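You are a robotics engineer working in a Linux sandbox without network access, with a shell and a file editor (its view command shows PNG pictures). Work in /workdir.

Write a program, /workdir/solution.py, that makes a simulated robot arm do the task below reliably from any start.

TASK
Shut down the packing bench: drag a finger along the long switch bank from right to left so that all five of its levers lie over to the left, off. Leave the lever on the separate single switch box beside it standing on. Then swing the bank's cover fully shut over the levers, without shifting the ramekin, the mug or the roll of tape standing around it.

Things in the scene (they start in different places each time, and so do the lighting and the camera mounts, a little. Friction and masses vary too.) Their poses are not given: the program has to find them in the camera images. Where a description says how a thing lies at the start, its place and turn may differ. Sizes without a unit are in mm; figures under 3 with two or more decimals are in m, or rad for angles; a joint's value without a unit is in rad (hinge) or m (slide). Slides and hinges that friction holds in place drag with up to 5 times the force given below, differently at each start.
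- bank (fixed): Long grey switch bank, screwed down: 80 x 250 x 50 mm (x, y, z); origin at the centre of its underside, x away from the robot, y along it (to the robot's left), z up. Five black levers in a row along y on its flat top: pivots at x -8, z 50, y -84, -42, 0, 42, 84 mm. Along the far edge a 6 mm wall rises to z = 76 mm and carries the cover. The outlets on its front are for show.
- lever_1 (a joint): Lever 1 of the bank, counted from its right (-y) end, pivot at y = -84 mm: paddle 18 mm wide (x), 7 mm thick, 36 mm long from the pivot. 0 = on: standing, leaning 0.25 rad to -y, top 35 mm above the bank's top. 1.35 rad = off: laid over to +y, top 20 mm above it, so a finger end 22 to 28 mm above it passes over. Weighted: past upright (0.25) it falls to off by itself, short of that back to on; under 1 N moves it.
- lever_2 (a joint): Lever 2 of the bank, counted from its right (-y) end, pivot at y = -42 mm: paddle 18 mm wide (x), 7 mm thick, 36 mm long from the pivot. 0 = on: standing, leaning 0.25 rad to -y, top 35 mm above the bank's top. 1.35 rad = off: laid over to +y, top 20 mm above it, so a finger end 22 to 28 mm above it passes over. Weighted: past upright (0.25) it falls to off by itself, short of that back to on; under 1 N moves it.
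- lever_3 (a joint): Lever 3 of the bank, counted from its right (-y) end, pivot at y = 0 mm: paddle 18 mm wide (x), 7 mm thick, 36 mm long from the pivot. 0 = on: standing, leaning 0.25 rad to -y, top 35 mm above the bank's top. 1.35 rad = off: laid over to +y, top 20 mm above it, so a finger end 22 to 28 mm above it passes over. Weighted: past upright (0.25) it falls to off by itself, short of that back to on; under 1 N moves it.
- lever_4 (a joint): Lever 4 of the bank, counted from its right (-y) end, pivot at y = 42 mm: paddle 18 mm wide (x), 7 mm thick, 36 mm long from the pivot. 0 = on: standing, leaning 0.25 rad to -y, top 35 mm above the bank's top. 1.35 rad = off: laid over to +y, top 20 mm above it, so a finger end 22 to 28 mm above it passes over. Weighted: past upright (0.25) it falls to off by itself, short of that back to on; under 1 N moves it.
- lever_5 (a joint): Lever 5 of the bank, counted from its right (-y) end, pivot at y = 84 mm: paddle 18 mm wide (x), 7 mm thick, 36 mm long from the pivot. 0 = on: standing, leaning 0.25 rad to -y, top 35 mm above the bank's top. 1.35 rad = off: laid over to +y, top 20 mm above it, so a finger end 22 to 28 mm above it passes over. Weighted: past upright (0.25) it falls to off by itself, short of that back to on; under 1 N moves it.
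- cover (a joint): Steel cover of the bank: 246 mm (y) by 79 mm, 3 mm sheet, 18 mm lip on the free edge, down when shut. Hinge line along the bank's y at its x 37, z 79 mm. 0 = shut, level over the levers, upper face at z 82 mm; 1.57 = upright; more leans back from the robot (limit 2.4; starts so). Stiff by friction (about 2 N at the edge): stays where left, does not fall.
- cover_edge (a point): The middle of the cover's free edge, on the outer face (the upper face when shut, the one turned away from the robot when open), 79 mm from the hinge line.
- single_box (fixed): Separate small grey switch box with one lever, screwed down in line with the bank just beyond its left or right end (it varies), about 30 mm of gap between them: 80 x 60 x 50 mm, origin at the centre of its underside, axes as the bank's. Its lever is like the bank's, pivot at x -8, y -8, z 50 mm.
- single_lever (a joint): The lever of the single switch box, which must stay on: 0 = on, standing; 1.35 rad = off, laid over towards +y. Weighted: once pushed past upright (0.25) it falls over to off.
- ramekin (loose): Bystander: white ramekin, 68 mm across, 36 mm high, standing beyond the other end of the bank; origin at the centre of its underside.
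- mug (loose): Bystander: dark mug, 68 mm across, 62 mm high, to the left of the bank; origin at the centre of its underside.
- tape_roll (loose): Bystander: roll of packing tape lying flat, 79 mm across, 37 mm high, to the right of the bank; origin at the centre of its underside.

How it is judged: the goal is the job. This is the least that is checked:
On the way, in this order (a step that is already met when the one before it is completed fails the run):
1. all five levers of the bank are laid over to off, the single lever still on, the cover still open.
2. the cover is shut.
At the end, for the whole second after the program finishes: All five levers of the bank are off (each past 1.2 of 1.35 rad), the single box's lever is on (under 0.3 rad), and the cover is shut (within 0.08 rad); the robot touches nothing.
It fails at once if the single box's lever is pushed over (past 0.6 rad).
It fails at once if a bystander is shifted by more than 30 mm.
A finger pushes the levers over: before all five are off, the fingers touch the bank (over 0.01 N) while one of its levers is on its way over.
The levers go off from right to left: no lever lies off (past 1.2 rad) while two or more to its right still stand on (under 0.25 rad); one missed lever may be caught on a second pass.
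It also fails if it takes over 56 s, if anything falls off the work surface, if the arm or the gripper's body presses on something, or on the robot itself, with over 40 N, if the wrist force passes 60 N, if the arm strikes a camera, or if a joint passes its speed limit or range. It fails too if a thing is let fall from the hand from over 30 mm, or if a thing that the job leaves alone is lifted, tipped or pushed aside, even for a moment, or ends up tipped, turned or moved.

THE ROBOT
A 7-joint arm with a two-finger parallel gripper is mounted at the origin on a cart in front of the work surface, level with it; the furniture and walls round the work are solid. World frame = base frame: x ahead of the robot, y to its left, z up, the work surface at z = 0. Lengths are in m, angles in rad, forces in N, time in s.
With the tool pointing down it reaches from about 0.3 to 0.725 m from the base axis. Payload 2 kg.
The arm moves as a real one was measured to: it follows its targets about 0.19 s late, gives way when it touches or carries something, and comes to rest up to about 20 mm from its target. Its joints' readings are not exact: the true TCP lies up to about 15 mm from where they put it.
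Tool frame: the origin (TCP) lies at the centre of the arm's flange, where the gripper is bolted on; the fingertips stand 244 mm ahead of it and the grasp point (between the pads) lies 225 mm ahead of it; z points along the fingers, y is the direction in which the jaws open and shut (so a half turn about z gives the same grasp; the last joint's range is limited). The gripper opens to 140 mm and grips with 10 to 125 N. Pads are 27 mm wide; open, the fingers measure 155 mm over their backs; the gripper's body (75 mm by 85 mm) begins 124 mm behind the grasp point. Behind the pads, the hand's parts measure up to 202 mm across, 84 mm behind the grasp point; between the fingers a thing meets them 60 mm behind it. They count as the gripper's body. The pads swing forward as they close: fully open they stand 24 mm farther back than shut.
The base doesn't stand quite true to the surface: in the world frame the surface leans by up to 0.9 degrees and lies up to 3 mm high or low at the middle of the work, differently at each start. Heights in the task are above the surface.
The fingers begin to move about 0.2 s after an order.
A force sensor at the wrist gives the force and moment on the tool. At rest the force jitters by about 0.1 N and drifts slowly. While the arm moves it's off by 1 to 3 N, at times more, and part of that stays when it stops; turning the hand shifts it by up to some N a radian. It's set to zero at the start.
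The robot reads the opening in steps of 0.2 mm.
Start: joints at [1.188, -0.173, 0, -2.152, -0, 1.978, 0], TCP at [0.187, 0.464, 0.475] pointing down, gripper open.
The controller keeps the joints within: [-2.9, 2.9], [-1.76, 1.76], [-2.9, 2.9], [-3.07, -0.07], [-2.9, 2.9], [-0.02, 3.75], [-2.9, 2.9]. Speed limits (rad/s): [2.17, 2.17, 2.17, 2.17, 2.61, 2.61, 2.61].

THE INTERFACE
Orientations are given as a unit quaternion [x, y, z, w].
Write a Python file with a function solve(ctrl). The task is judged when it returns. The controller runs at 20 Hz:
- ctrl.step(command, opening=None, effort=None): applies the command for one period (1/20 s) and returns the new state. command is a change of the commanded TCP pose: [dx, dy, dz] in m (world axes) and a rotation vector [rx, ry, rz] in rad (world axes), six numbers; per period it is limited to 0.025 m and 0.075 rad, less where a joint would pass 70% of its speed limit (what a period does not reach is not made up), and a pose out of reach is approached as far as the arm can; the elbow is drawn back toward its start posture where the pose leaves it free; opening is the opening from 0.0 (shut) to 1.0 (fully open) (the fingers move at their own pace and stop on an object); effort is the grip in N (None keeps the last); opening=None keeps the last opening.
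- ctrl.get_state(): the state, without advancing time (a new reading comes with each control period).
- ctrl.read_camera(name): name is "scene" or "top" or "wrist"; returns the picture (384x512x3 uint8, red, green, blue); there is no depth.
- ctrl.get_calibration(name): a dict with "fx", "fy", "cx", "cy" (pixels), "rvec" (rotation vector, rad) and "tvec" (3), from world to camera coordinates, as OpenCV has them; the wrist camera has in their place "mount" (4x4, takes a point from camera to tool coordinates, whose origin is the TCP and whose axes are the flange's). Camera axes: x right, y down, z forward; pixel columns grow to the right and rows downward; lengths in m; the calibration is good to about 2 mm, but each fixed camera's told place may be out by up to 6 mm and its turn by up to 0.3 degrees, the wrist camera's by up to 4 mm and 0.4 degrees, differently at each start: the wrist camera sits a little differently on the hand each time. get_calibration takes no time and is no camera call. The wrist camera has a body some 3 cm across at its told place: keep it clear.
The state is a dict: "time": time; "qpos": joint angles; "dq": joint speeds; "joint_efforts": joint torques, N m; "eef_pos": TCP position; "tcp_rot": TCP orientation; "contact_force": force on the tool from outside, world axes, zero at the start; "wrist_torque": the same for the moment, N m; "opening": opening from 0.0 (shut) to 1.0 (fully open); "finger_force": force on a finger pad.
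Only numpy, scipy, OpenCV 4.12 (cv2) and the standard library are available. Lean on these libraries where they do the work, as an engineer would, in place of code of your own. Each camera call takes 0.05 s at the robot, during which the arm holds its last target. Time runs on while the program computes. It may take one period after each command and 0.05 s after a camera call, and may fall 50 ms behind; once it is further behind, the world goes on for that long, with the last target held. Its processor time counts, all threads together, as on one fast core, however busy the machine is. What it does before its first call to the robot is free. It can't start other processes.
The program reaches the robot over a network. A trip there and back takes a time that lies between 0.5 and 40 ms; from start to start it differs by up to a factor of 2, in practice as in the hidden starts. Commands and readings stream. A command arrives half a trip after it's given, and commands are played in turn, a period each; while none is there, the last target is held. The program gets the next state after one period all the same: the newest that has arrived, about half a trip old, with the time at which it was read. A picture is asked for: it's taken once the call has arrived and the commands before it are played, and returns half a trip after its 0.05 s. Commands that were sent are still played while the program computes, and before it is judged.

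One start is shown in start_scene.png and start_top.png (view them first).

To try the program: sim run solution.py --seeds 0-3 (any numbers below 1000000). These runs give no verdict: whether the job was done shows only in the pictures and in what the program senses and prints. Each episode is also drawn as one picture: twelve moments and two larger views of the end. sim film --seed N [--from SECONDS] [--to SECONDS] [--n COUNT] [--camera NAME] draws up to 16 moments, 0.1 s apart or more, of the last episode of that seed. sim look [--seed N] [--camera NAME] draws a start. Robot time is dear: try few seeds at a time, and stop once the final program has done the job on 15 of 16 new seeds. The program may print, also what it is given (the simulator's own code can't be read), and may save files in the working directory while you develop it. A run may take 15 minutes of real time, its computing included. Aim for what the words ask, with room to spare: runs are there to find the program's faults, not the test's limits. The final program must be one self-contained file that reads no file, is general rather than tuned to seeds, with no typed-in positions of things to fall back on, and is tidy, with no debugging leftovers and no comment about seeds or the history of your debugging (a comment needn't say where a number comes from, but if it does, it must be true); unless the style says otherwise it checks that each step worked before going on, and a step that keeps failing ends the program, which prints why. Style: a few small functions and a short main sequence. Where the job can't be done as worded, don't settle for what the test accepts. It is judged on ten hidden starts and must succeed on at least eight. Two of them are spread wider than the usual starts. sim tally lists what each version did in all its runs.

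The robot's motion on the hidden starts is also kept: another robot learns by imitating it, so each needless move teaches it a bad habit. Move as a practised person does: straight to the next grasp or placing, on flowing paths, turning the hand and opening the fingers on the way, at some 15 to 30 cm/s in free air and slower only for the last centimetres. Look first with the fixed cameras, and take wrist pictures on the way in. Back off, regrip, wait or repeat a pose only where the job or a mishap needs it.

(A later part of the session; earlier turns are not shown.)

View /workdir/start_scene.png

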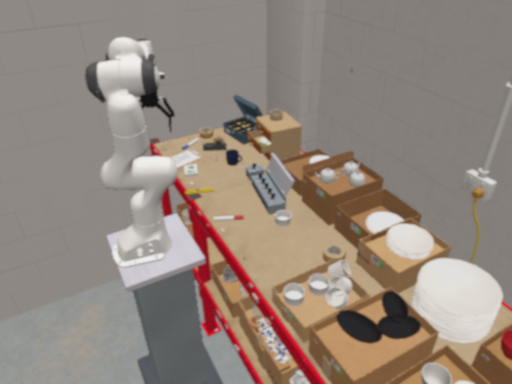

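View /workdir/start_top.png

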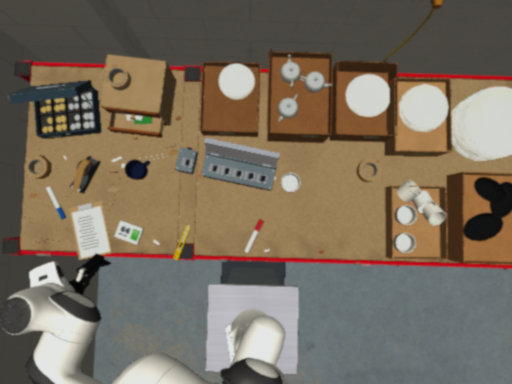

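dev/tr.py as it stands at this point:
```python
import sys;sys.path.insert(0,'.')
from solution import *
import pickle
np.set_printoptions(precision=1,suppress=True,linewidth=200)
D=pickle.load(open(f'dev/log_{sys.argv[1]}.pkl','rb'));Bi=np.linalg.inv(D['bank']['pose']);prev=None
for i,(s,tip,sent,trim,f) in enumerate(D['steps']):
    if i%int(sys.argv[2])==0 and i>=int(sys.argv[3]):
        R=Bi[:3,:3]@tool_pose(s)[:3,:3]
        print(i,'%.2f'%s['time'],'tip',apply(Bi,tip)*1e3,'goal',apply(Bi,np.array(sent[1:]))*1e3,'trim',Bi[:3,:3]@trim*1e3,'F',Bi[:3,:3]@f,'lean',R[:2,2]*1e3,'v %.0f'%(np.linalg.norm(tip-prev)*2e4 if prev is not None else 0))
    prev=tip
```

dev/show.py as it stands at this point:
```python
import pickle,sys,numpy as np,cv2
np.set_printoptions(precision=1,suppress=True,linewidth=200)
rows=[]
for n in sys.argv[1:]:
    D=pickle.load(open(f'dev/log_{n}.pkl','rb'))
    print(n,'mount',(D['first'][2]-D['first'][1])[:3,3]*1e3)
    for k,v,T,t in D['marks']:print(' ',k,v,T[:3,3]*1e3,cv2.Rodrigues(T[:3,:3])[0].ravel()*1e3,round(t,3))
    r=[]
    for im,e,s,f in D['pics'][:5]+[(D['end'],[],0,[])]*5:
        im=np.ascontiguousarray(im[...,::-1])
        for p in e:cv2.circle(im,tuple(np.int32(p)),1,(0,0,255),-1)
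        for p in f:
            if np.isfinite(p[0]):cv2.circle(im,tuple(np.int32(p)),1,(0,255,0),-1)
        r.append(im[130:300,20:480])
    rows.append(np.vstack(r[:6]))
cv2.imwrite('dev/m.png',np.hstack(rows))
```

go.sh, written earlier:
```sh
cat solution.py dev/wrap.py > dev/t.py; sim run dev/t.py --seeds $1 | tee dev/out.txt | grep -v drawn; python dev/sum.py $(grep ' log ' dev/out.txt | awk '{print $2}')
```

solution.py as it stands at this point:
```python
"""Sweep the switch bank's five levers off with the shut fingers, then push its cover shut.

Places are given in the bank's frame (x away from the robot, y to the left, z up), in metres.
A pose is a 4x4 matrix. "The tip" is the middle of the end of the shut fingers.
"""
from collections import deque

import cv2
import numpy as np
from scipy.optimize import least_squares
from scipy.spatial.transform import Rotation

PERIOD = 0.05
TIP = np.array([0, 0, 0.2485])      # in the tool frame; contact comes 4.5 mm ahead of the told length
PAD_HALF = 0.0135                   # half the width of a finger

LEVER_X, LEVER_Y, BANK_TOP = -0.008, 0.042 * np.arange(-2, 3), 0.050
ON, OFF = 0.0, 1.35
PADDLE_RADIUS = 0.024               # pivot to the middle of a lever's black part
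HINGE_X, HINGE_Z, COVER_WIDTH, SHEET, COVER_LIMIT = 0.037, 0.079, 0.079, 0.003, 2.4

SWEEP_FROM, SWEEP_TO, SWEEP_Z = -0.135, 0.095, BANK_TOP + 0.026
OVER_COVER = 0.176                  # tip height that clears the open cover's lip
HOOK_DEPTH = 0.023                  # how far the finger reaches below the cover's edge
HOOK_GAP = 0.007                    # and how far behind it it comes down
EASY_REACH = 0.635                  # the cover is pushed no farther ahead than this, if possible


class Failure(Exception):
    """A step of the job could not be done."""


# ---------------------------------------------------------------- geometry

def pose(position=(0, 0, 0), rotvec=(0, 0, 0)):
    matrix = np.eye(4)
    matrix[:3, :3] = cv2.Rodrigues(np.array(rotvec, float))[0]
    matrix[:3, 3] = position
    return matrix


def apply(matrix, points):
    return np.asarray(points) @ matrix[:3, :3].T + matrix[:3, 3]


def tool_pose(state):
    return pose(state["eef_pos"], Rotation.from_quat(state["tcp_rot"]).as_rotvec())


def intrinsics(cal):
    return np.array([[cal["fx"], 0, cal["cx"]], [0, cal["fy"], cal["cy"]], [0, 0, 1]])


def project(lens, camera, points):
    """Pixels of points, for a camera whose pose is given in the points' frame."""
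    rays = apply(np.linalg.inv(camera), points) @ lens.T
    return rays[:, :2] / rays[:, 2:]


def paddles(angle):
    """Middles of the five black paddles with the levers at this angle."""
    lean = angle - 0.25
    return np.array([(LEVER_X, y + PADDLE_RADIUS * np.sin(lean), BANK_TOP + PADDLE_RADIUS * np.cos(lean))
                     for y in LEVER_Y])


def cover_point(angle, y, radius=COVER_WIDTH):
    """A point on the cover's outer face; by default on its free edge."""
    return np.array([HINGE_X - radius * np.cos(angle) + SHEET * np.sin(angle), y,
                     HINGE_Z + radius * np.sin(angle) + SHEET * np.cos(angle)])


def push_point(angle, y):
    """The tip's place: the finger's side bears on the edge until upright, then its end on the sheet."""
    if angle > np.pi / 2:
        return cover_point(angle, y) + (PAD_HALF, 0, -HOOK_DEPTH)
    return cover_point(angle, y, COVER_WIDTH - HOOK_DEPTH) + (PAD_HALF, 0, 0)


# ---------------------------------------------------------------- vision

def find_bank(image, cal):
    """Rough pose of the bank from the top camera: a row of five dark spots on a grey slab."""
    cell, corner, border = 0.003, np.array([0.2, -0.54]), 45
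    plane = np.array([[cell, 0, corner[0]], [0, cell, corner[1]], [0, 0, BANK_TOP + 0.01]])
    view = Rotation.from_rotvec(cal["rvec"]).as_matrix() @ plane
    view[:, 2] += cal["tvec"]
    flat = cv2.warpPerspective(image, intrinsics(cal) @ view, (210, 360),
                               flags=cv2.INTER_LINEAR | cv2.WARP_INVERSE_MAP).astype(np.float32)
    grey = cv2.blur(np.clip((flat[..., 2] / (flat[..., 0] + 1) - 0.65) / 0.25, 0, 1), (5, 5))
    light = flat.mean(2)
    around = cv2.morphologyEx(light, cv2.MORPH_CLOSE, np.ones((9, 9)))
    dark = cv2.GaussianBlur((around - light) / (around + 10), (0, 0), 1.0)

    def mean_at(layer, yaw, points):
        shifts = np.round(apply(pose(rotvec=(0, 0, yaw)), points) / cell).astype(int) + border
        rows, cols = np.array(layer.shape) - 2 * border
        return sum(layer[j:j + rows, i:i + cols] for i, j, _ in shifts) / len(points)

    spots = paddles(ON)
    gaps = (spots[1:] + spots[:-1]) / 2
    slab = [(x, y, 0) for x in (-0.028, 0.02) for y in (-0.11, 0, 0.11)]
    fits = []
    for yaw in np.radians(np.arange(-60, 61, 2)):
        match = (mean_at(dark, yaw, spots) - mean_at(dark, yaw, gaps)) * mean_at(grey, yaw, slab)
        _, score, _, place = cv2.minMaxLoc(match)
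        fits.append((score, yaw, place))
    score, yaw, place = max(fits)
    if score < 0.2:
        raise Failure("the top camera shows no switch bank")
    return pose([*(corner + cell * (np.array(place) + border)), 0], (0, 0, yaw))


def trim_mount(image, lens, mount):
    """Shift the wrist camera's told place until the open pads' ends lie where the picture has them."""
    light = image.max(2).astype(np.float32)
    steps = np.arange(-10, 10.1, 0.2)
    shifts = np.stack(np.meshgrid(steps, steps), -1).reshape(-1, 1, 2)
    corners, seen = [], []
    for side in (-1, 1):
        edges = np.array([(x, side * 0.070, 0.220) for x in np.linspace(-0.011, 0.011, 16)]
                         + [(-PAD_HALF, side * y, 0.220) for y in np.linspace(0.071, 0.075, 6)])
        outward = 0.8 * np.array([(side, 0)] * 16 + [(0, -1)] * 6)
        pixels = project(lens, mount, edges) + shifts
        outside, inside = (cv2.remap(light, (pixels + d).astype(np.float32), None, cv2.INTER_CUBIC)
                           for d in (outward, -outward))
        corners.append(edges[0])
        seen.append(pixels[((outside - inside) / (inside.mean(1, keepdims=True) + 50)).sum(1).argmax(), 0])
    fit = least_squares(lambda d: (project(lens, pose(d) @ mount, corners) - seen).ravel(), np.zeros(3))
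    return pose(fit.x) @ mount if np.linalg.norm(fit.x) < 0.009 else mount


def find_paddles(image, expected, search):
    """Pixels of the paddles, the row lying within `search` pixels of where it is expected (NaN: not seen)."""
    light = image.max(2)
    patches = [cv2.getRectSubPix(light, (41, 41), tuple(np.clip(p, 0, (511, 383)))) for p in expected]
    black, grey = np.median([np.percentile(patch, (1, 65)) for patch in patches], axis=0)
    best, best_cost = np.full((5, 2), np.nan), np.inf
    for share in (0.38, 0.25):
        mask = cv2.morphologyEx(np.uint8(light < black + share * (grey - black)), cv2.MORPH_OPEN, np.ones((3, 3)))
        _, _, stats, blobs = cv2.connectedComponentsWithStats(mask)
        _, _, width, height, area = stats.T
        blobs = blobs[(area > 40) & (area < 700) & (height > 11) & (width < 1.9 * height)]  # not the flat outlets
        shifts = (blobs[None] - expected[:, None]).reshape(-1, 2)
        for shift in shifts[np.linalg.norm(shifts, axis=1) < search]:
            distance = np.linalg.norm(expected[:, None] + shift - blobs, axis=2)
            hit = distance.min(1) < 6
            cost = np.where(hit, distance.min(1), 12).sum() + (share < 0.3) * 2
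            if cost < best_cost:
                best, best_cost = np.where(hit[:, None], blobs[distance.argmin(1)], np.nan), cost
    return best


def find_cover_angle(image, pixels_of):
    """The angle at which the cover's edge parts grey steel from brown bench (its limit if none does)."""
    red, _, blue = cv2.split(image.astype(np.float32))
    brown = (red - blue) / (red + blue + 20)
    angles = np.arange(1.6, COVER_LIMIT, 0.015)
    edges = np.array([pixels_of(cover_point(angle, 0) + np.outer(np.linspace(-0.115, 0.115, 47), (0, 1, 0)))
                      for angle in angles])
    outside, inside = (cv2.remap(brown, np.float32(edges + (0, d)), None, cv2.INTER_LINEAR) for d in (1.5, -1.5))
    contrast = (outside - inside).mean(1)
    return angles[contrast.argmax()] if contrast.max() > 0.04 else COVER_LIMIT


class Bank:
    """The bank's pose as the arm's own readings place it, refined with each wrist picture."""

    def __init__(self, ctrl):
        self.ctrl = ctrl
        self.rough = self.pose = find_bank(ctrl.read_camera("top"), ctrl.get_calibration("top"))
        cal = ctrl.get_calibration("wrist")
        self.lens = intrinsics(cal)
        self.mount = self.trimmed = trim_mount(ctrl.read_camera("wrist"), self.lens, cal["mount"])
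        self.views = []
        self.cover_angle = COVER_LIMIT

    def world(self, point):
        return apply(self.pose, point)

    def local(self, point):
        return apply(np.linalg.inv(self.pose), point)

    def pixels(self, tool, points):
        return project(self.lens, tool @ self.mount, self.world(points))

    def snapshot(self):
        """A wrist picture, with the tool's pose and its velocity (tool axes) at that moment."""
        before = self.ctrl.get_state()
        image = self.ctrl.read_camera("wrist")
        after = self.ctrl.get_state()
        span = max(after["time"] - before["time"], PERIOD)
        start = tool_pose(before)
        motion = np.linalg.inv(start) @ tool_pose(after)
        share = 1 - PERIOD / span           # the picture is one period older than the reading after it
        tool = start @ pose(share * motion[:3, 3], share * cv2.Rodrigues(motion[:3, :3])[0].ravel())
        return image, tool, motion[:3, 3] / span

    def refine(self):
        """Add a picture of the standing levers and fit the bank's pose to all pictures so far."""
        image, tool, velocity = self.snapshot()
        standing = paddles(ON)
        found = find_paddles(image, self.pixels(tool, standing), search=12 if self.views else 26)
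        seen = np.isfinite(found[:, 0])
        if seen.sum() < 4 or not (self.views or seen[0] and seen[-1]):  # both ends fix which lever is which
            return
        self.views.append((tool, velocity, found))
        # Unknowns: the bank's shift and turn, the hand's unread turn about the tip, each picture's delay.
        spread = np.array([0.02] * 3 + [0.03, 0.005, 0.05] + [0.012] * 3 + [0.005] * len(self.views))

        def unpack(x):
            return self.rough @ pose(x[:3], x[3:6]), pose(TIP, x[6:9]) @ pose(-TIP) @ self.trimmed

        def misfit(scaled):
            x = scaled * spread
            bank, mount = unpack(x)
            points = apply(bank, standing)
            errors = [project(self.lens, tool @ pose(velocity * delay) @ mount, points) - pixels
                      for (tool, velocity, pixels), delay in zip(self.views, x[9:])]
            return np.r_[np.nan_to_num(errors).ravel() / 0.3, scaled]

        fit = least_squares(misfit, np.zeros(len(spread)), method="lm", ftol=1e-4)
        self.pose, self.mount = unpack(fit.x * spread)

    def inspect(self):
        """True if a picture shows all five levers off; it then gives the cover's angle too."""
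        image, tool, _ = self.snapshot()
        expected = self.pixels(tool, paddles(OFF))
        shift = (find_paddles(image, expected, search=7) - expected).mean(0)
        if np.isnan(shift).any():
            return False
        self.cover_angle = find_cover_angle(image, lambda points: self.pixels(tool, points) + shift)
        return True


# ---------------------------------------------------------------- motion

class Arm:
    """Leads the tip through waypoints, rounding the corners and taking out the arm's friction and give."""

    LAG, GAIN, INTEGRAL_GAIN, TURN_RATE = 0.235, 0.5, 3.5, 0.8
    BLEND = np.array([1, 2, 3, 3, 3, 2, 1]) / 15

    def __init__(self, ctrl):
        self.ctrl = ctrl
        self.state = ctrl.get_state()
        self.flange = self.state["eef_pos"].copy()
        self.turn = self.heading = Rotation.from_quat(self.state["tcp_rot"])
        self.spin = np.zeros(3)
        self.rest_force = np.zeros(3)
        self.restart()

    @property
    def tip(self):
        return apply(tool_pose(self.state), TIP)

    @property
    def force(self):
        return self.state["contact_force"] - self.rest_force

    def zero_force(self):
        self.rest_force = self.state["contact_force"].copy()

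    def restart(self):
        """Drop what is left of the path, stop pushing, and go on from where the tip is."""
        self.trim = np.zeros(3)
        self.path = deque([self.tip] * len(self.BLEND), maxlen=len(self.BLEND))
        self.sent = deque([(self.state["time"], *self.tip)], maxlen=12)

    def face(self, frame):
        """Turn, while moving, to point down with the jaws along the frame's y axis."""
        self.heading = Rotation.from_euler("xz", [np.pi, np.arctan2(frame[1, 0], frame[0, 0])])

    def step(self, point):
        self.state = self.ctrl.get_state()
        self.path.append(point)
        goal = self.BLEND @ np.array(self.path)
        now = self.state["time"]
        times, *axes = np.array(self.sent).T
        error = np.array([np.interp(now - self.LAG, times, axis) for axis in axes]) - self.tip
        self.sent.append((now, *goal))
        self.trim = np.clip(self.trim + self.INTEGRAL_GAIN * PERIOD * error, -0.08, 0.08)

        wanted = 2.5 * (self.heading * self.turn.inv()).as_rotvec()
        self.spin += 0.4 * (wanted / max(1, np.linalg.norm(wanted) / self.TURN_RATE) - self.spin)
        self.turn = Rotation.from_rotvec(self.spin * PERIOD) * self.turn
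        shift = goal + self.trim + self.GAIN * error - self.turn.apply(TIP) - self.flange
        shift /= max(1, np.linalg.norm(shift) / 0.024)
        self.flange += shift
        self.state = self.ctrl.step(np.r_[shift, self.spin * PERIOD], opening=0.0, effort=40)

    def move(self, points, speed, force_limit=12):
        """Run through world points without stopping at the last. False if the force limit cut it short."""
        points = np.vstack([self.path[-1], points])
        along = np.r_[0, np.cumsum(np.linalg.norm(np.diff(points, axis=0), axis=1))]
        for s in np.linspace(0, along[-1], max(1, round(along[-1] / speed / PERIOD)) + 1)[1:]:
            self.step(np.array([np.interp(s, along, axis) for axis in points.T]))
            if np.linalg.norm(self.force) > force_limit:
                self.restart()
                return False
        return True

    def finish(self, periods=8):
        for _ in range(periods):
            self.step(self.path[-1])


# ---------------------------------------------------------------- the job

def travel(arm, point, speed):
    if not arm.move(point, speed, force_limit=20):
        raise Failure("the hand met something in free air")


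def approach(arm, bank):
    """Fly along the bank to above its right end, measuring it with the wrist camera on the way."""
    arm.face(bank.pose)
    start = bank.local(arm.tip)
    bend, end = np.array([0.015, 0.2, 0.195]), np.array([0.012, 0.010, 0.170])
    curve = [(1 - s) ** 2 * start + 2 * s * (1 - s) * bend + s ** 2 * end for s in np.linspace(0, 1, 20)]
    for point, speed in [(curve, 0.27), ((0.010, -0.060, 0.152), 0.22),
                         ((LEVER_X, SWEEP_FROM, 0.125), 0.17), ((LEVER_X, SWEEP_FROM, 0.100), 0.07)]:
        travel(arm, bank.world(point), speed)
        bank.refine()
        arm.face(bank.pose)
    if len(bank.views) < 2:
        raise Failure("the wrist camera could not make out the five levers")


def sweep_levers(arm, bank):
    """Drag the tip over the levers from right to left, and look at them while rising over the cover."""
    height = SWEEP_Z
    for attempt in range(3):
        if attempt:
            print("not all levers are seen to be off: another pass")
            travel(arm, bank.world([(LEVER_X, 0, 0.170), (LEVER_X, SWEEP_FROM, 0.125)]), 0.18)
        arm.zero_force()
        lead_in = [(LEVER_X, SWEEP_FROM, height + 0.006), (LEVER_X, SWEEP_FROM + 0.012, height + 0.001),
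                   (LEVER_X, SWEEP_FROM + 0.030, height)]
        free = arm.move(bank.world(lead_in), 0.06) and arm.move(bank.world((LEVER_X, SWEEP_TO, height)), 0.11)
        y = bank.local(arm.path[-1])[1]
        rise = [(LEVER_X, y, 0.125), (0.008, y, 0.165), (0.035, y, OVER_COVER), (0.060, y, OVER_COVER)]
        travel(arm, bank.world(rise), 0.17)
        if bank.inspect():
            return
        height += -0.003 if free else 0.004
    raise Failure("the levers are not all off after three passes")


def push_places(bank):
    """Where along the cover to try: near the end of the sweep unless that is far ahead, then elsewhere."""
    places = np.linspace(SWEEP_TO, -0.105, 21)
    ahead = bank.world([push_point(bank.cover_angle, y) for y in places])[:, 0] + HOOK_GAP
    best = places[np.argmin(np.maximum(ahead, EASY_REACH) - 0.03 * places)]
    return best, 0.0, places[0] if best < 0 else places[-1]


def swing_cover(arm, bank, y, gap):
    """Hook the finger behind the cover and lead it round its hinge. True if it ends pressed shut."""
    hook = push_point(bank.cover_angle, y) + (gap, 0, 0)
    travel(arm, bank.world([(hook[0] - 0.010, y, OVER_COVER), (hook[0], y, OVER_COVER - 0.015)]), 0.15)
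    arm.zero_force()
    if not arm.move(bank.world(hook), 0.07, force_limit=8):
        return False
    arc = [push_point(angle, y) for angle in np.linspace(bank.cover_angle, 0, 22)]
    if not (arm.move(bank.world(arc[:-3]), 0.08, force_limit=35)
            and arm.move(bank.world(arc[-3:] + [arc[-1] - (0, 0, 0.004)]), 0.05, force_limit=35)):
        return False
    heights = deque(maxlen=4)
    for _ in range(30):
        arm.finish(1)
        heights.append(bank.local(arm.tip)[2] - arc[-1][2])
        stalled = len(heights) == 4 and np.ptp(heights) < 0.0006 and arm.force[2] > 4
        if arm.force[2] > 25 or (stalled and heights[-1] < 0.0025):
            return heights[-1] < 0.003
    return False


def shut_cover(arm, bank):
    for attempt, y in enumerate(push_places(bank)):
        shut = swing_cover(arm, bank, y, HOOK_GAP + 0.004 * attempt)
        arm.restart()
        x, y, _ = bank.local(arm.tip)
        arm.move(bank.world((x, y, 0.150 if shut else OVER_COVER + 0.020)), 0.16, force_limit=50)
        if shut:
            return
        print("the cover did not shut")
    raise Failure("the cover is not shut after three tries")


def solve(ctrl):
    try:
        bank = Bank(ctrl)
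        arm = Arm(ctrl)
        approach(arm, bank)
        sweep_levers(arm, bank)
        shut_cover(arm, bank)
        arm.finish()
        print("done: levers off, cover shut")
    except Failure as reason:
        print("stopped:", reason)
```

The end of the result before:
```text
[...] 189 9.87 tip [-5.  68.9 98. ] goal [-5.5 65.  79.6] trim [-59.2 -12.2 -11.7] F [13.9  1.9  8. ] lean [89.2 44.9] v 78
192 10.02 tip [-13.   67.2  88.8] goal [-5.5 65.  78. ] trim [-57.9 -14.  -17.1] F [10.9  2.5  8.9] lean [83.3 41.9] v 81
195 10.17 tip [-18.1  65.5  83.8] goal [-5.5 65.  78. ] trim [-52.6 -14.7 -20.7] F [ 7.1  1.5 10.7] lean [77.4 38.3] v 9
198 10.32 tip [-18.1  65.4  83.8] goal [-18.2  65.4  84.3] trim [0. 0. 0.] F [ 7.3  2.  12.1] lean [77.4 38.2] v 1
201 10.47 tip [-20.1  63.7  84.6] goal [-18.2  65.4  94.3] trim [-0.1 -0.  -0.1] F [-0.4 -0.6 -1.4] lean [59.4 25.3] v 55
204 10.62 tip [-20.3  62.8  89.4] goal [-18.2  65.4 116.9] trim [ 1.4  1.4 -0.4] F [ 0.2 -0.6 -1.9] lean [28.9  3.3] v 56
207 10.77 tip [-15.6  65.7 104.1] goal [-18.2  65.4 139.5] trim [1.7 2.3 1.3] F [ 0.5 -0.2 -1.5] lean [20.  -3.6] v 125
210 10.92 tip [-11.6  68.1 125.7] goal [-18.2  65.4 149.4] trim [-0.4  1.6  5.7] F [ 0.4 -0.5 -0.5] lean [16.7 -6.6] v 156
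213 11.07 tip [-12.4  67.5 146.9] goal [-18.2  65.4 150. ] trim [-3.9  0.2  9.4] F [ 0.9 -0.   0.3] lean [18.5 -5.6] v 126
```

```bash
cd /workdir; python - <<'E'
s=open('solution.py').read()
def rep(a,b):
    global s
    assert a in s,a
    s=s.replace(a,b)
def between(a,b,new):
    global s
    i=s.index(a);j=s.index(b,i);s=s[:i]+new+s[j:]
rep("BANK_TOP + 0.026","BANK_TOP + 0.027")
rep("HOOK_GAP = 0.007                    # and how far behind it it comes down\n","")
rep("EASY_REACH = 0.635                  # the cover is pushed no farther ahead than this, if possible","EASY_REACH = 0.635                  # the tip goes no farther ahead of the base than this, if it can")
between("def push_places","def solve",'''def hook_choices(bank):
    """Places along the cover to push at, best first, each with the gap to leave behind the edge.

    Best is near the end of the sweep; where that is far ahead, the finger keeps near the robot and the edge.
    """
    places = np.linspace(SWEEP_TO, -0.105, 21)
    room = EASY_REACH - bank.world([push_point(bank.cover_angle, y) for y in places])[:, 0]
    best = np.argmax(np.minimum(room, 0.010) + 0.03 * places)
    other_end = places[0] if places[best] < 0 else places[-1]
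    return (places[best], np.clip(room[best], 0.006, 0.010)), (places[best], 0.015), (other_end, 0.008)


def swing_cover(arm, bank, y, gap):
    """Hook the finger behind the cover and lead it round its hinge. True if it ends pressed shut."""
    hook = push_point(bank.cover_angle, y) + (gap, 0, 0)
    travel(arm, bank.world([(hook[0] - 0.004, y, OVER_COVER), (hook[0], y, OVER_COVER - 0.008)]), 0.15)
    arm.zero_force()
    arc = [push_point(angle, y) for angle in np.linspace(bank.cover_angle, 0, 22)]
    shut = arc[-1]
    if not (arm.move(bank.world(hook), 0.08, force_limit=8)
            and arm.move(bank.world(arc[:-3]), 0.08, force_limit=35)
            and arm.move(bank.world(arc[-3:] + [shut - (0, 0, 0.004)]), 0.05, force_limit=35)):
        return False
    heights = deque(maxlen=4)
    for _ in range(40):
        arm.finish(1)
        heights.append(bank.local(arm.tip)[2] - shut[2])
        stalled = len(heights) == 4 and np.ptp(heights) < 0.0006
        if arm.force[2] > 22 or (stalled and arm.force[2] > 6 and heights[-1] < 0.002):
            return abs(heights[-1]) < 0.005
    return False


def shut_cover(arm, bank):
    """Swing the cover shut and lift the finger off it."""
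    for y, gap in hook_choices(bank):
        shut = swing_cover(arm, bank, y, gap)
        arm.restart()
        x, y, _ = bank.local(arm.tip)
        arm.move(bank.world((x, y, 0.150 if shut else OVER_COVER + 0.020)), 0.16, force_limit=50)
        if shut:
            return
        print("the cover did not shut")
    raise Failure("the cover is not shut after three tries")


''')
rep("periods=8","periods=10")
rep("(curve, 0.27)","(curve, 0.26)")
open('solution.py','w').write(s)
E
for s in 10 11 17 31 41 35; do sh dev/go.sh $s; done
```

```text
seed 10: ran (13.87 s)
  peaks (forces smoothed over 0.04 s; joint_speed as a share of its limit): {'wrist_N': 17.51, 'joint_speed': 0.28}
  printed:
    done: levers off, cover shut
    log 446_-144
1 run
446_-144 yaw -34 views 3 dz 2.6 mnt [-3.1 -2.9  0.2] | sweep z [75.  78.2] x [-11.2  -6. ] ymin -137 F 1.5 | ang 2.21 clear 15.2 y 97 backX 612 touch -4.3 depth 18.2 Fmax 20 end 84.0 gapmax 0.11
seed 11: ran (14.07 s)
  peaks (forces smoothed over 0.04 s; joint_speed as a share of its limit): {'wrist_N': 18.33, 'joint_speed': 0.26}
  printed:
    done: levers off, cover shut
    log 560_47
1 run
560_47 yaw -17 views 3 dz 1.4 mnt [-4.4  1.3  0.3] | sweep z [75.7 78.7] x [-11.2  -5.7] ymin -138 F 1.4 | ang 2.05 clear 6.3 y -103 backX 651 touch -6.8 depth 20.5 Fmax 16 end 81.0 gapmax 0.11
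seed 17: ran (14.87 s)
  peaks (forces smoothed over 0.04 s; joint_speed as a share of its limit): {'wrist_N': 15.42, 'joint_speed': 0.24}
  printed:
    done: levers off, cover shut
    log 530_-135
1 run
530_-135 yaw -4 views 4 dz 2.9 mnt [ 1.  -0.7  4.5] | sweep z [72.9 78.8] x [-8.8 -2.8] ymin -136 F 1.3 | ang 2.27 clear 4.0 y -109 backX 658 touch -4.0 depth 18.5 Fmax 12 end 79.5 gapmax 0.11
seed 31: ran (13.52 s)
  peaks (forces smoothed over 0.04 s; joint_speed as a share of its limit): {'wrist_N': 19.94, 'joint_speed': 0.31}
  printed:
    done: levers off, cover shut
    log 485_-195
1 run
485_-195 yaw -17 views 4 dz 1.9 mnt [0.7 2.9 2.4] | sweep z [71.8 78.8] x [-9.6 -3.9] ymin -135 F 1.1 | ang 2.18 clear 13.1 y 93 backX 634 touch -6.4 depth 19.1 Fmax 27 end 83.0 gapmax 0.11
seed 41: ran (12.37 s)
  peaks (forces smoothed over 0.04 s; joint_speed as a share of its limit): {'wrist_N': 13.92, 'joint_speed': 0.27}
  printed:
    done: levers off, cover shut
    log 500_141
1 run
500_141 yaw 27 views 4 dz 3.9 mnt [ 0.4 -0.1  4.9] | sweep z [72.9 78.8] x [-8.9 -3. ] ymin -137 F 1.7 | ang 2.00 clear 11.7 y 96 backX 573 touch -2.4 depth 22.3 Fmax 12 end 80.6 gapmax 0.11
seed 35: ran (14.07 s)
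  peaks (forces smoothed over 0.04 s; joint_speed as a share of its limit): {'wrist_N': 18.94, 'joint_speed': 0.29}
  printed:
    done: levers off, cover shut
    log 545_-42
1 run
545_-42 yaw -10 views 3 dz 3.1 mnt [-3.6  0.2 -0.6] | sweep z [73.3 80.5] x [-14.2  -5.3] ymin -137 F 1.6 | ang 1.99 clear 4.9 y -75 backX 648 touch -3.2 depth 21.6 Fmax 17 end 81.7 gapmax 0.11
```

```bash
cd /workdir; python dev/tr.py 485_-195 2 80 | sed -n 1,22p;  python dev/tr.py 530_-135 2 150 | cut -c1-140; cp $(ls -t pics/film_*_17.png | head -1) dev/f.png;  python dev/show.py 446_-144 560_47 545_-42 >/dev/null
```

View /workdir/dev/f.png

View /workdir/dev/m.png

```text
80 4.31 tip [  -6.4 -130.3  129.5] goal [  -9.1 -133.2  115.4] trim [ 8.4  0.2 -0.1] F [ 0.4 -1.9 -0. ] lean [-12.  -8.] v 89
82 4.46 tip [  -6.3 -134.7  120.4] goal [  -9.  -133.1  108.2] trim [ 7.6  0.6 -0.7] F [0.4 0.  0.5] lean [-12.6  -9.4] v 134
84 4.56 tip [  -6.5 -134.1  113.7] goal [  -8.8 -133.2  101.3] trim [ 6.6  1.1 -1.6] F [0.2 0.3 0.1] lean [-14.4 -10.2] v 67
86 4.66 tip [  -6.5 -132.7  106.7] goal [  -8.6 -133.7   94.8] trim [ 5.7  1.3 -2.2] F [0.6 0.2 0.3] lean [-14.6 -10.5] v 73
88 4.76 tip [  -7.  -131.8   99.5] goal [  -8.3 -134.1   88.9] trim [ 4.9  1.1 -2. ] F [ 0.2  1.1 -0.3] lean [-15.1 -10.7] v 73
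90 4.86 tip [  -7.8 -132.3   93. ] goal [  -8.1 -132.7   84. ] trim [ 4.4  0.5 -1.7] F [0.1 1.2 0.2] lean [-16.1 -10.9] v 63
92 4.96 tip [  -8.4 -133.4   87.7] goal [  -8.  -128.8   80.7] trim [ 4.2  0.1 -1.4] F [-0.   0.9  0.1] lean [-16.5 -11.1] v 52
94 5.06 tip [  -8.5 -133.2   83.5] goal [  -8.  -123.2   78.8] trim [ 4.3  0.  -1.3] F [ 0.2  0.4 -0.3] lean [-16.7 -11.1] v 41
96 5.16 tip [  -8.  -129.9   80.3] goal [  -8.  -117.2   77.8] trim [ 4.4  0.5 -1.3] F [ 0.  -0.6 -0. ] lean [-16.6 -10.2] v 51
98 5.26 tip [  -7.1 -123.9   77.9] goal [  -8.  -111.    77.4] trim [ 4.4  1.2 -1.3] F [-0.1 -0.7 -0.3] lean [-16.3  -8.2] v 70
100 5.36 tip [  -5.9 -116.7   75.7] goal [  -8.  -103.3   77.1] trim [ 4.   1.6 -0.9] F [0.1 0.2 0.2] lean [-16.5  -6. ] v 78
102 5.46 tip [  -4.9 -109.1   73.8] goal [ -8.  -93.7  77. ] trim [ 3.1  1.6 -0.1] F [0.2 0.2 0.3] lean [-17.3  -3.7] v 80
104 5.56 tip [  -4.  -100.9   72.2] goal [ -8.  -82.8  77. ] trim [1.9 1.3 1.3] F [ 0.3  0.6 -0.1] lean [-18.4  -1.1] v 85
106 5.66 tip [ -3.9 -91.3  71.9] goal [ -8.  -71.7  77. ] trim [0.5 0.9 3. ] F [ 0.1  0.7 -0.5] lean [-19.    2.9] v 101
108 5.76 tip [ -4.  -80.   73.2] goal [ -8.  -60.6  77. ] trim [-0.9  0.6  4.8] F [ 0.9  0.5 -0.1] lean [-17.6   7.8] v 118
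110 5.86 tip [ -4.5 -68.2  75.4] goal [ -8.  -49.4  77. ] trim [-2.3  0.2  5.9] F [ 0.   0.  -0.2] lean [-15.3  11.9] v 119
112 5.96 tip [ -5.8 -57.   77.6] goal [ -8.  -38.3  77. ] trim [-3.4 -0.5  6.3] F [-0.8 -0.1  0.1] lean [-13.9  13.8] v 112
114 6.06 tip [ -7.5 -46.4  78.7] goal [ -8.  -27.2  77. ] trim [-4.  -1.1  5.9] F [0.7 0.5 0. ] lean [-14.1  15.4] v 107
116 6.16 tip [ -9.  -36.1  78.6] goal [ -8.  -16.1  77. ] trim [-4.1 -1.5  5.3] F [-0.2  0.6 -0.1] lean [-14.5  16.5] v 104
118 6.26 tip [ -9.6 -25.8  77.7] goal [-8. -5. 77.] trim [-3.6 -1.6  4.8] F [ 0.4  0.7 -0.4] lean [-14.9  17.1] v 104
120 6.36 tip [ -9.4 -15.4  76.6] goal [-8.   6.1 77. ] trim [-3.1 -1.5  4.7] F [ 0.   0.4 -0.2] lean [-15.6  17.1] v 105
122 6.46 tip [-8.8 -4.3 76. ] goal [-8.  17.2 77. ] trim [-2.6 -1.1  4.9] F [-0.1  0.5 -0.4] lean [-16.3  17. ] v 114
150 7.92 tip [ 26.3  95.6 184.8] goal [ 55.4  90.2 176. ] trim [-1.6 -4.5  4.7] F [-0.7  0.7  0.6] lean [31.4 30.5] v 106
152 8.02 tip [ 38.6  94.9 182.4] goal [ 62.8  80.1 176. ] trim [ 1.4 -4.8  1.1] F [ 0.1 -0.   0.4] lean [31.2 29.7] v 136
154 8.12 tip [ 52.5  91.4 176.7] goal [ 66.6  66.2 176. ] trim [ 3.5 -5.2 -0.9] F [0.6 1.7 0.4] lean [28.7 28.2] v 158
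156 8.22 tip [ 63.5  82.1 170.5] goal [ 69.9  51.8 176. ] trim [ 4.6 -6.2 -0.6] F [ 0.6  1.6 -0.8] lean [24.1 25.1] v 159
158 8.32 tip [ 70.6  67.2 167.6] goal [ 73.2  37.4 176. ] trim [ 4.3 -7.6  1.7] F [ 0.5  1.2 -1.3] lean [19.6 22. ] v 173
160 8.42 tip [ 74.6  48.9 169.5] goal [ 76.5  23.  176. ] trim [ 2.9 -8.4  4.6] F [ 0.4  0.1 -2.6] lean [17.3 19.2] v 193
162 8.52 tip [ 76.3  30.4 174.6] goal [ 79.8   8.6 176. ] trim [ 1.6 -7.7  6.4] F [ 0.6  0.  -0.7] lean [17.5 16.6] v 189
164 8.62 tip [ 77.4  14.7 179.8] goal [ 83.1  -5.8 176. ] trim [ 0.9 -5.8  6.4] F [ 0.  -0.7  0.1] lean [19.4 14.3] v 156
166 8.72 tip [ 79.1   2.4 182.1] goal [ 86.4 -20.2 176. ] trim [ 0.9 -3.8  4.8] F [0.1 1.2 0.2] lean [21.2 12.3] v 118
168 8.82 tip [ 82.   -8.3 180.8] goal [ 89.8 -34.5 176. ] trim [ 1.4 -2.7  2.7] F [-0.5  1.5  0.5] lean [21.6 10.2] v 113
170 8.92 tip [ 85.5 -20.1 177.1] goal [ 93.1 -48.9 176. ] trim [ 2.  -2.8  1.3] F [-0.8  0.9  0.1] lean [20.1  8. ] v 135
172 9.02 tip [ 89.2 -34.6 173.6] goal [ 96.4 -63.3 176. ] trim [ 2.4 -3.6  1.3] F [ 0.3  0.2 -0.9] lean [17.6  5.2] v 160
174 9.12 tip [ 92.6 -51.5 172.2] goal [ 99.7 -77.7 176. ] trim [ 2.8 -4.2  2.3] F [ 0.7  0.3 -0.7] lean [15.   2.3] v 176
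176 9.22 tip [ 95.8 -68.6 173.3] goal [103.2 -91.3 175.3] trim [ 3.1 -3.8  3.6] F [ 0.2  0.6 -1.2] lean [13.2 -0.4] v 173
178 9.32 tip [ 99.  -84.1 175.6] goal [ 106.7 -100.8  171.4] trim [ 3.5 -2.6  4.3] F [ 0.3 -0.6  0.9] lean [12.7 -2.8] v 153
180 9.42 tip [102.8 -96.1 176.6] goal [ 109.1 -104.6  164.2] trim [ 3.9 -1.2  4.2] F [-0.5 -1.1  2.1] lean [13.3 -5. ] v 118
182 9.52 tip [ 106.6 -103.6  173.4] goal [ 109.9 -105.   155.6] trim [ 4.1 -0.1  3.5] F [ 0.1 -1.1  2. ] lean [13.3 -6.8] v 85
184 9.62 tip [ 107.4 -105.6  165.1] goal [ 109.9 -105.   147.3] trim [4.4 0.5 2.5] F [-0.3 -1.3  1.5] lean [ 4.7 -5.5] v 94
186 9.72 tip [ 105.8 -104.8  154.5] goal [ 109.9 -105.   139.1] trim [5.3 0.7 1.9] F [-0.9 -0.9  0.7] lean [-8.6 -2.1] v 109
188 9.82 tip [ 106.3 -104.5  144.7] goal [ 109.9 -105.   130.8] trim [6.7 0.6 2. ] F [-0.  -0.8  0.7] lean [-14.9  -0.9] v 95
190 9.92 tip [ 107.9 -104.5  136.3] goal [ 109.7 -105.   122.8] trim [7.9 0.4 2.5] F [ 0.2 -0.4  1.1] lean [-17.1  -0.8] v 82
192 10.02 tip [ 109.7 -104.6  129.1] goal [ 107.4 -105.   117.4] trim [8.4 0.2 3. ] F [-0.5 -0.7  1.4] lean [-17.6  -1.3] v 71
194 10.12 tip [ 111.2 -104.9  123.3] goal [ 102.5 -105.   116.9] trim [8.3 0.1 3. ] F [-0.1  0.1  0.8] lean [-17.4  -1.6] v 57
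196 10.22 tip [ 111.3 -105.7  119.1] goal [  96.  -105.   120.3] trim [7.5 0.1 2.4] F [0.  0.1 1.3] lean [-16.8  -1.6] v 40
198 10.32 tip [ 109.7 -107.2  115.9] goal [  89.3 -105.   124.5] trim [5.6 0.5 1.9] F [0.3 0.1 0.7] lean [-16.8  -1.3] v 40
200 10.42 tip [ 105.3 -108.4  114.5] goal [  82.2 -105.   128. ] trim [2.5 1.4 2.9] F [ 0.4 -0.8  0.5] lean [-17.6  -0.1] v 54
202 10.52 tip [  99.9 -108.8  117.1] goal [  74.8 -105.   130.9] trim [-1.1  2.6  5.4] F [ 4.2 -1.2 -3.3] lean [-13.1   0.6] v 54
204 10.62 tip [  95.3 -108.4  122.4] goal [  67.1 -105.   132.9] trim [-5.5  3.9  8. ] F [ 4.7 -1.6 -2.9] lean [-2.8 -0.4] v 80
206 10.72 tip [  87.1 -107.9  129. ] goal [  59.3 -105.   134.2] trim [-10.5   5.1   9.8] F [ 4.8 -1.6 -2.9] lean [2.9 0.1] v 113
208 10.82 tip [  76.1 -107.5  134.9] goal [  51.4 -105.   134.7] trim [-14.9   6.1  10.3] F [ 4.5 -2.  -2.1] lean [6.6 1.6] v 127
210 10.92 tip [  64.2 -107.3  138.5] goal [  43.5 -105.   134.2] trim [-18.1   6.9   9.4] F [ 4.6 -3.  -1.4] lean [10.1  3.2] v 121
212 11.02 tip [  53.5 -107.5  139.5] goal [  35.8 -105.   132.7] trim [-19.9   7.7   7.8] F [ 5.3 -3.  -0. ] lean [14.5  3.8] v 102
214 11.12 tip [  46.2 -107.5  139.4] goal [  28.3 -105.   130. ] trim [-21.1   8.6   6.1] F [ 6.3 -4.   1.2] lean [22.7  2.5] v 65
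216 11.22 tip [  40.3 -107.5  138.7] goal [  21.3 -105.   126.4] trim [-22.6   9.5   4.2] F [ 6.1 -3.9  3.4] lean [30.6  0.9] v 62
218 11.32 tip [  33.  -107.5  136.9] goal [  14.9 -105.   121.8] trim [-24.7  10.3   1.8] F [ 5.7 -4.8  4.7] lean [34.6 -0.3] v 81
220 11.42 tip [  23.8 -107.4  133.4] goal [   9.2 -105.   116.3] trim [-26.5  11.2  -0.8] F [ 5.2 -5.6  5.7] lean [35.4 -1.1] v 104
222 11.52 tip [  13.9 -107.4  127.3] goal [   4.3 -105.   110. ] trim [-27.4  12.1  -3.4] F [ 3.7 -4.9  5.9] lean [34.  -1.9] v 119
224 11.62 tip [   4.9 -107.2  119.2] goal [   0.5 -105.   103.6] trim [-27.1  12.9  -5.5] F [ 3.  -6.1  5.3] lean [31.8 -2.5] v 121
226 11.72 tip [  -1.8 -107.1  110.3] goal [  -2.1 -105.    97.7] trim [-25.7  13.6  -6.6] F [ 3.2 -6.3  5.4] lean [29.1 -3.4] v 108
228 11.82 tip [  -6.2 -106.   102.5] goal [  -3.7 -105.    92.6] trim [-23.7  14.3  -6.8] F [ 3.7 -5.4  4.7] lean [26.7 -3.1] v 83
230 11.92 tip [  -8.9 -103.8   97.2] goal [  -4.7 -105.    87.8] trim [-21.4  14.5  -6.7] F [ 3.2 -4.5  4.9] lean [24.6 -2. ] v 57
232 12.02 tip [ -10.4 -101.9   94.1] goal [  -5.2 -105.    83.1] trim [-19.1  13.9  -7. ] F [ 2.5 -4.8  5.7] lean [23.2 -1.1] v 35
234 12.12 tip [ -11.2 -101.4   91.5] goal [  -5.5 -105.    79.6] trim [-16.9  12.7  -8. ] F [ 2.3 -4.5  6. ] lean [23. -1.] v 28
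236 12.22 tip [ -11.8 -101.4   87.8] goal [  -5.5 -105.    78.2] trim [-14.6  11.5  -9.6] F [ 1.  -3.9  6.4] lean [20.5 -0.4] v 42
238 12.32 tip [ -12.4 -101.4   82.8] goal [  -5.5 -105.    78. ] trim [-12.3  10.2 -11.4] F [ 1. -3.  6.] lean [16.3  0.9] v 53
240 12.42 tip [ -12.4 -101.4   79.6] goal [  -5.5 -105.    78. ] trim [ -9.8   9.  -12.3] F [-3.1 -1.5  6.9] lean [13.9  1.6] v 11
242 12.52 tip [ -12.4 -101.4   79.6] goal [  -5.5 -105.    78. ] trim [ -7.4   7.7 -12.8] F [-2.9 -1.1 11.1] lean [13.9  1.9] v 1
244 12.62 tip [ -12.4 -101.4   79.6] goal [ -12.4 -101.4   80.1] trim [0. 0. 0.] F [-3.3 -1.  11.4] lean [14.1  2.1] v 1
246 12.72 tip [ -12.3 -101.6   79.9] goal [ -12.4 -101.4   84.8] trim [-0.  0. -0.] F [-1.1 -0.4  2.6] lean [14.   2.4] v 4
248 12.82 tip [ -12.3 -101.6   80. ] goal [ -12.4 -101.4   95.7] trim [-0.1  0.1 -0.1] F [-0.5 -0.3  0.8] lean [14.   2.8] v 2
250 12.92 tip [ -11.8 -100.9   81.6] goal [ -12.4 -101.4  110.9] trim [-0.1  0.1  0.3] F [-0.5 -0.1  0.4] lean [12.   4.1] v 25
252 13.02 tip [ -10.5 -100.4   87.9] goal [ -12.4 -101.4  126.5] trim [-0.4 -0.1  2.5] F [ 0.5 -0.5 -0.4] lean [8.4 6.2] v 81
254 13.12 tip [  -8.9 -100.6  101.5] goal [ -12.4 -101.4  140.1] trim [-1.3 -0.5  6.3] F [ 0.3 -0.3  0. ] lean [6.3 8.2] v 155
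256 13.22 tip [  -7.9 -101.3  121.3] goal [ -12.4 -101.4  147.9] trim [-2.6 -0.7 10.1] F [ 0.8 -0.6  0.8] lean [7.2 9.5] v 209
258 13.32 tip [  -8.1 -102.   142. ] goal [ -12.4 -101.4  150. ] trim [-4.2 -0.7 12. ] F [ 0.2 -1.1  2.1] lean [11.8  9.5] v 200
260 13.42 tip [  -9.6 -102.2  156.3] goal [ -12.4 -101.4  150. ] trim [-5.6 -0.5 11.2] F [-0.6 -0.4  2.1] lean [17.5  8.8] v 121
262 13.52 tip [ -10.6 -102.1  161.4] goal [ -12.4 -101.4  150. ] trim [-6.4 -0.2  8. ] F [-0.5  0.3  2.4] lean [20.   8.5] v 29
```

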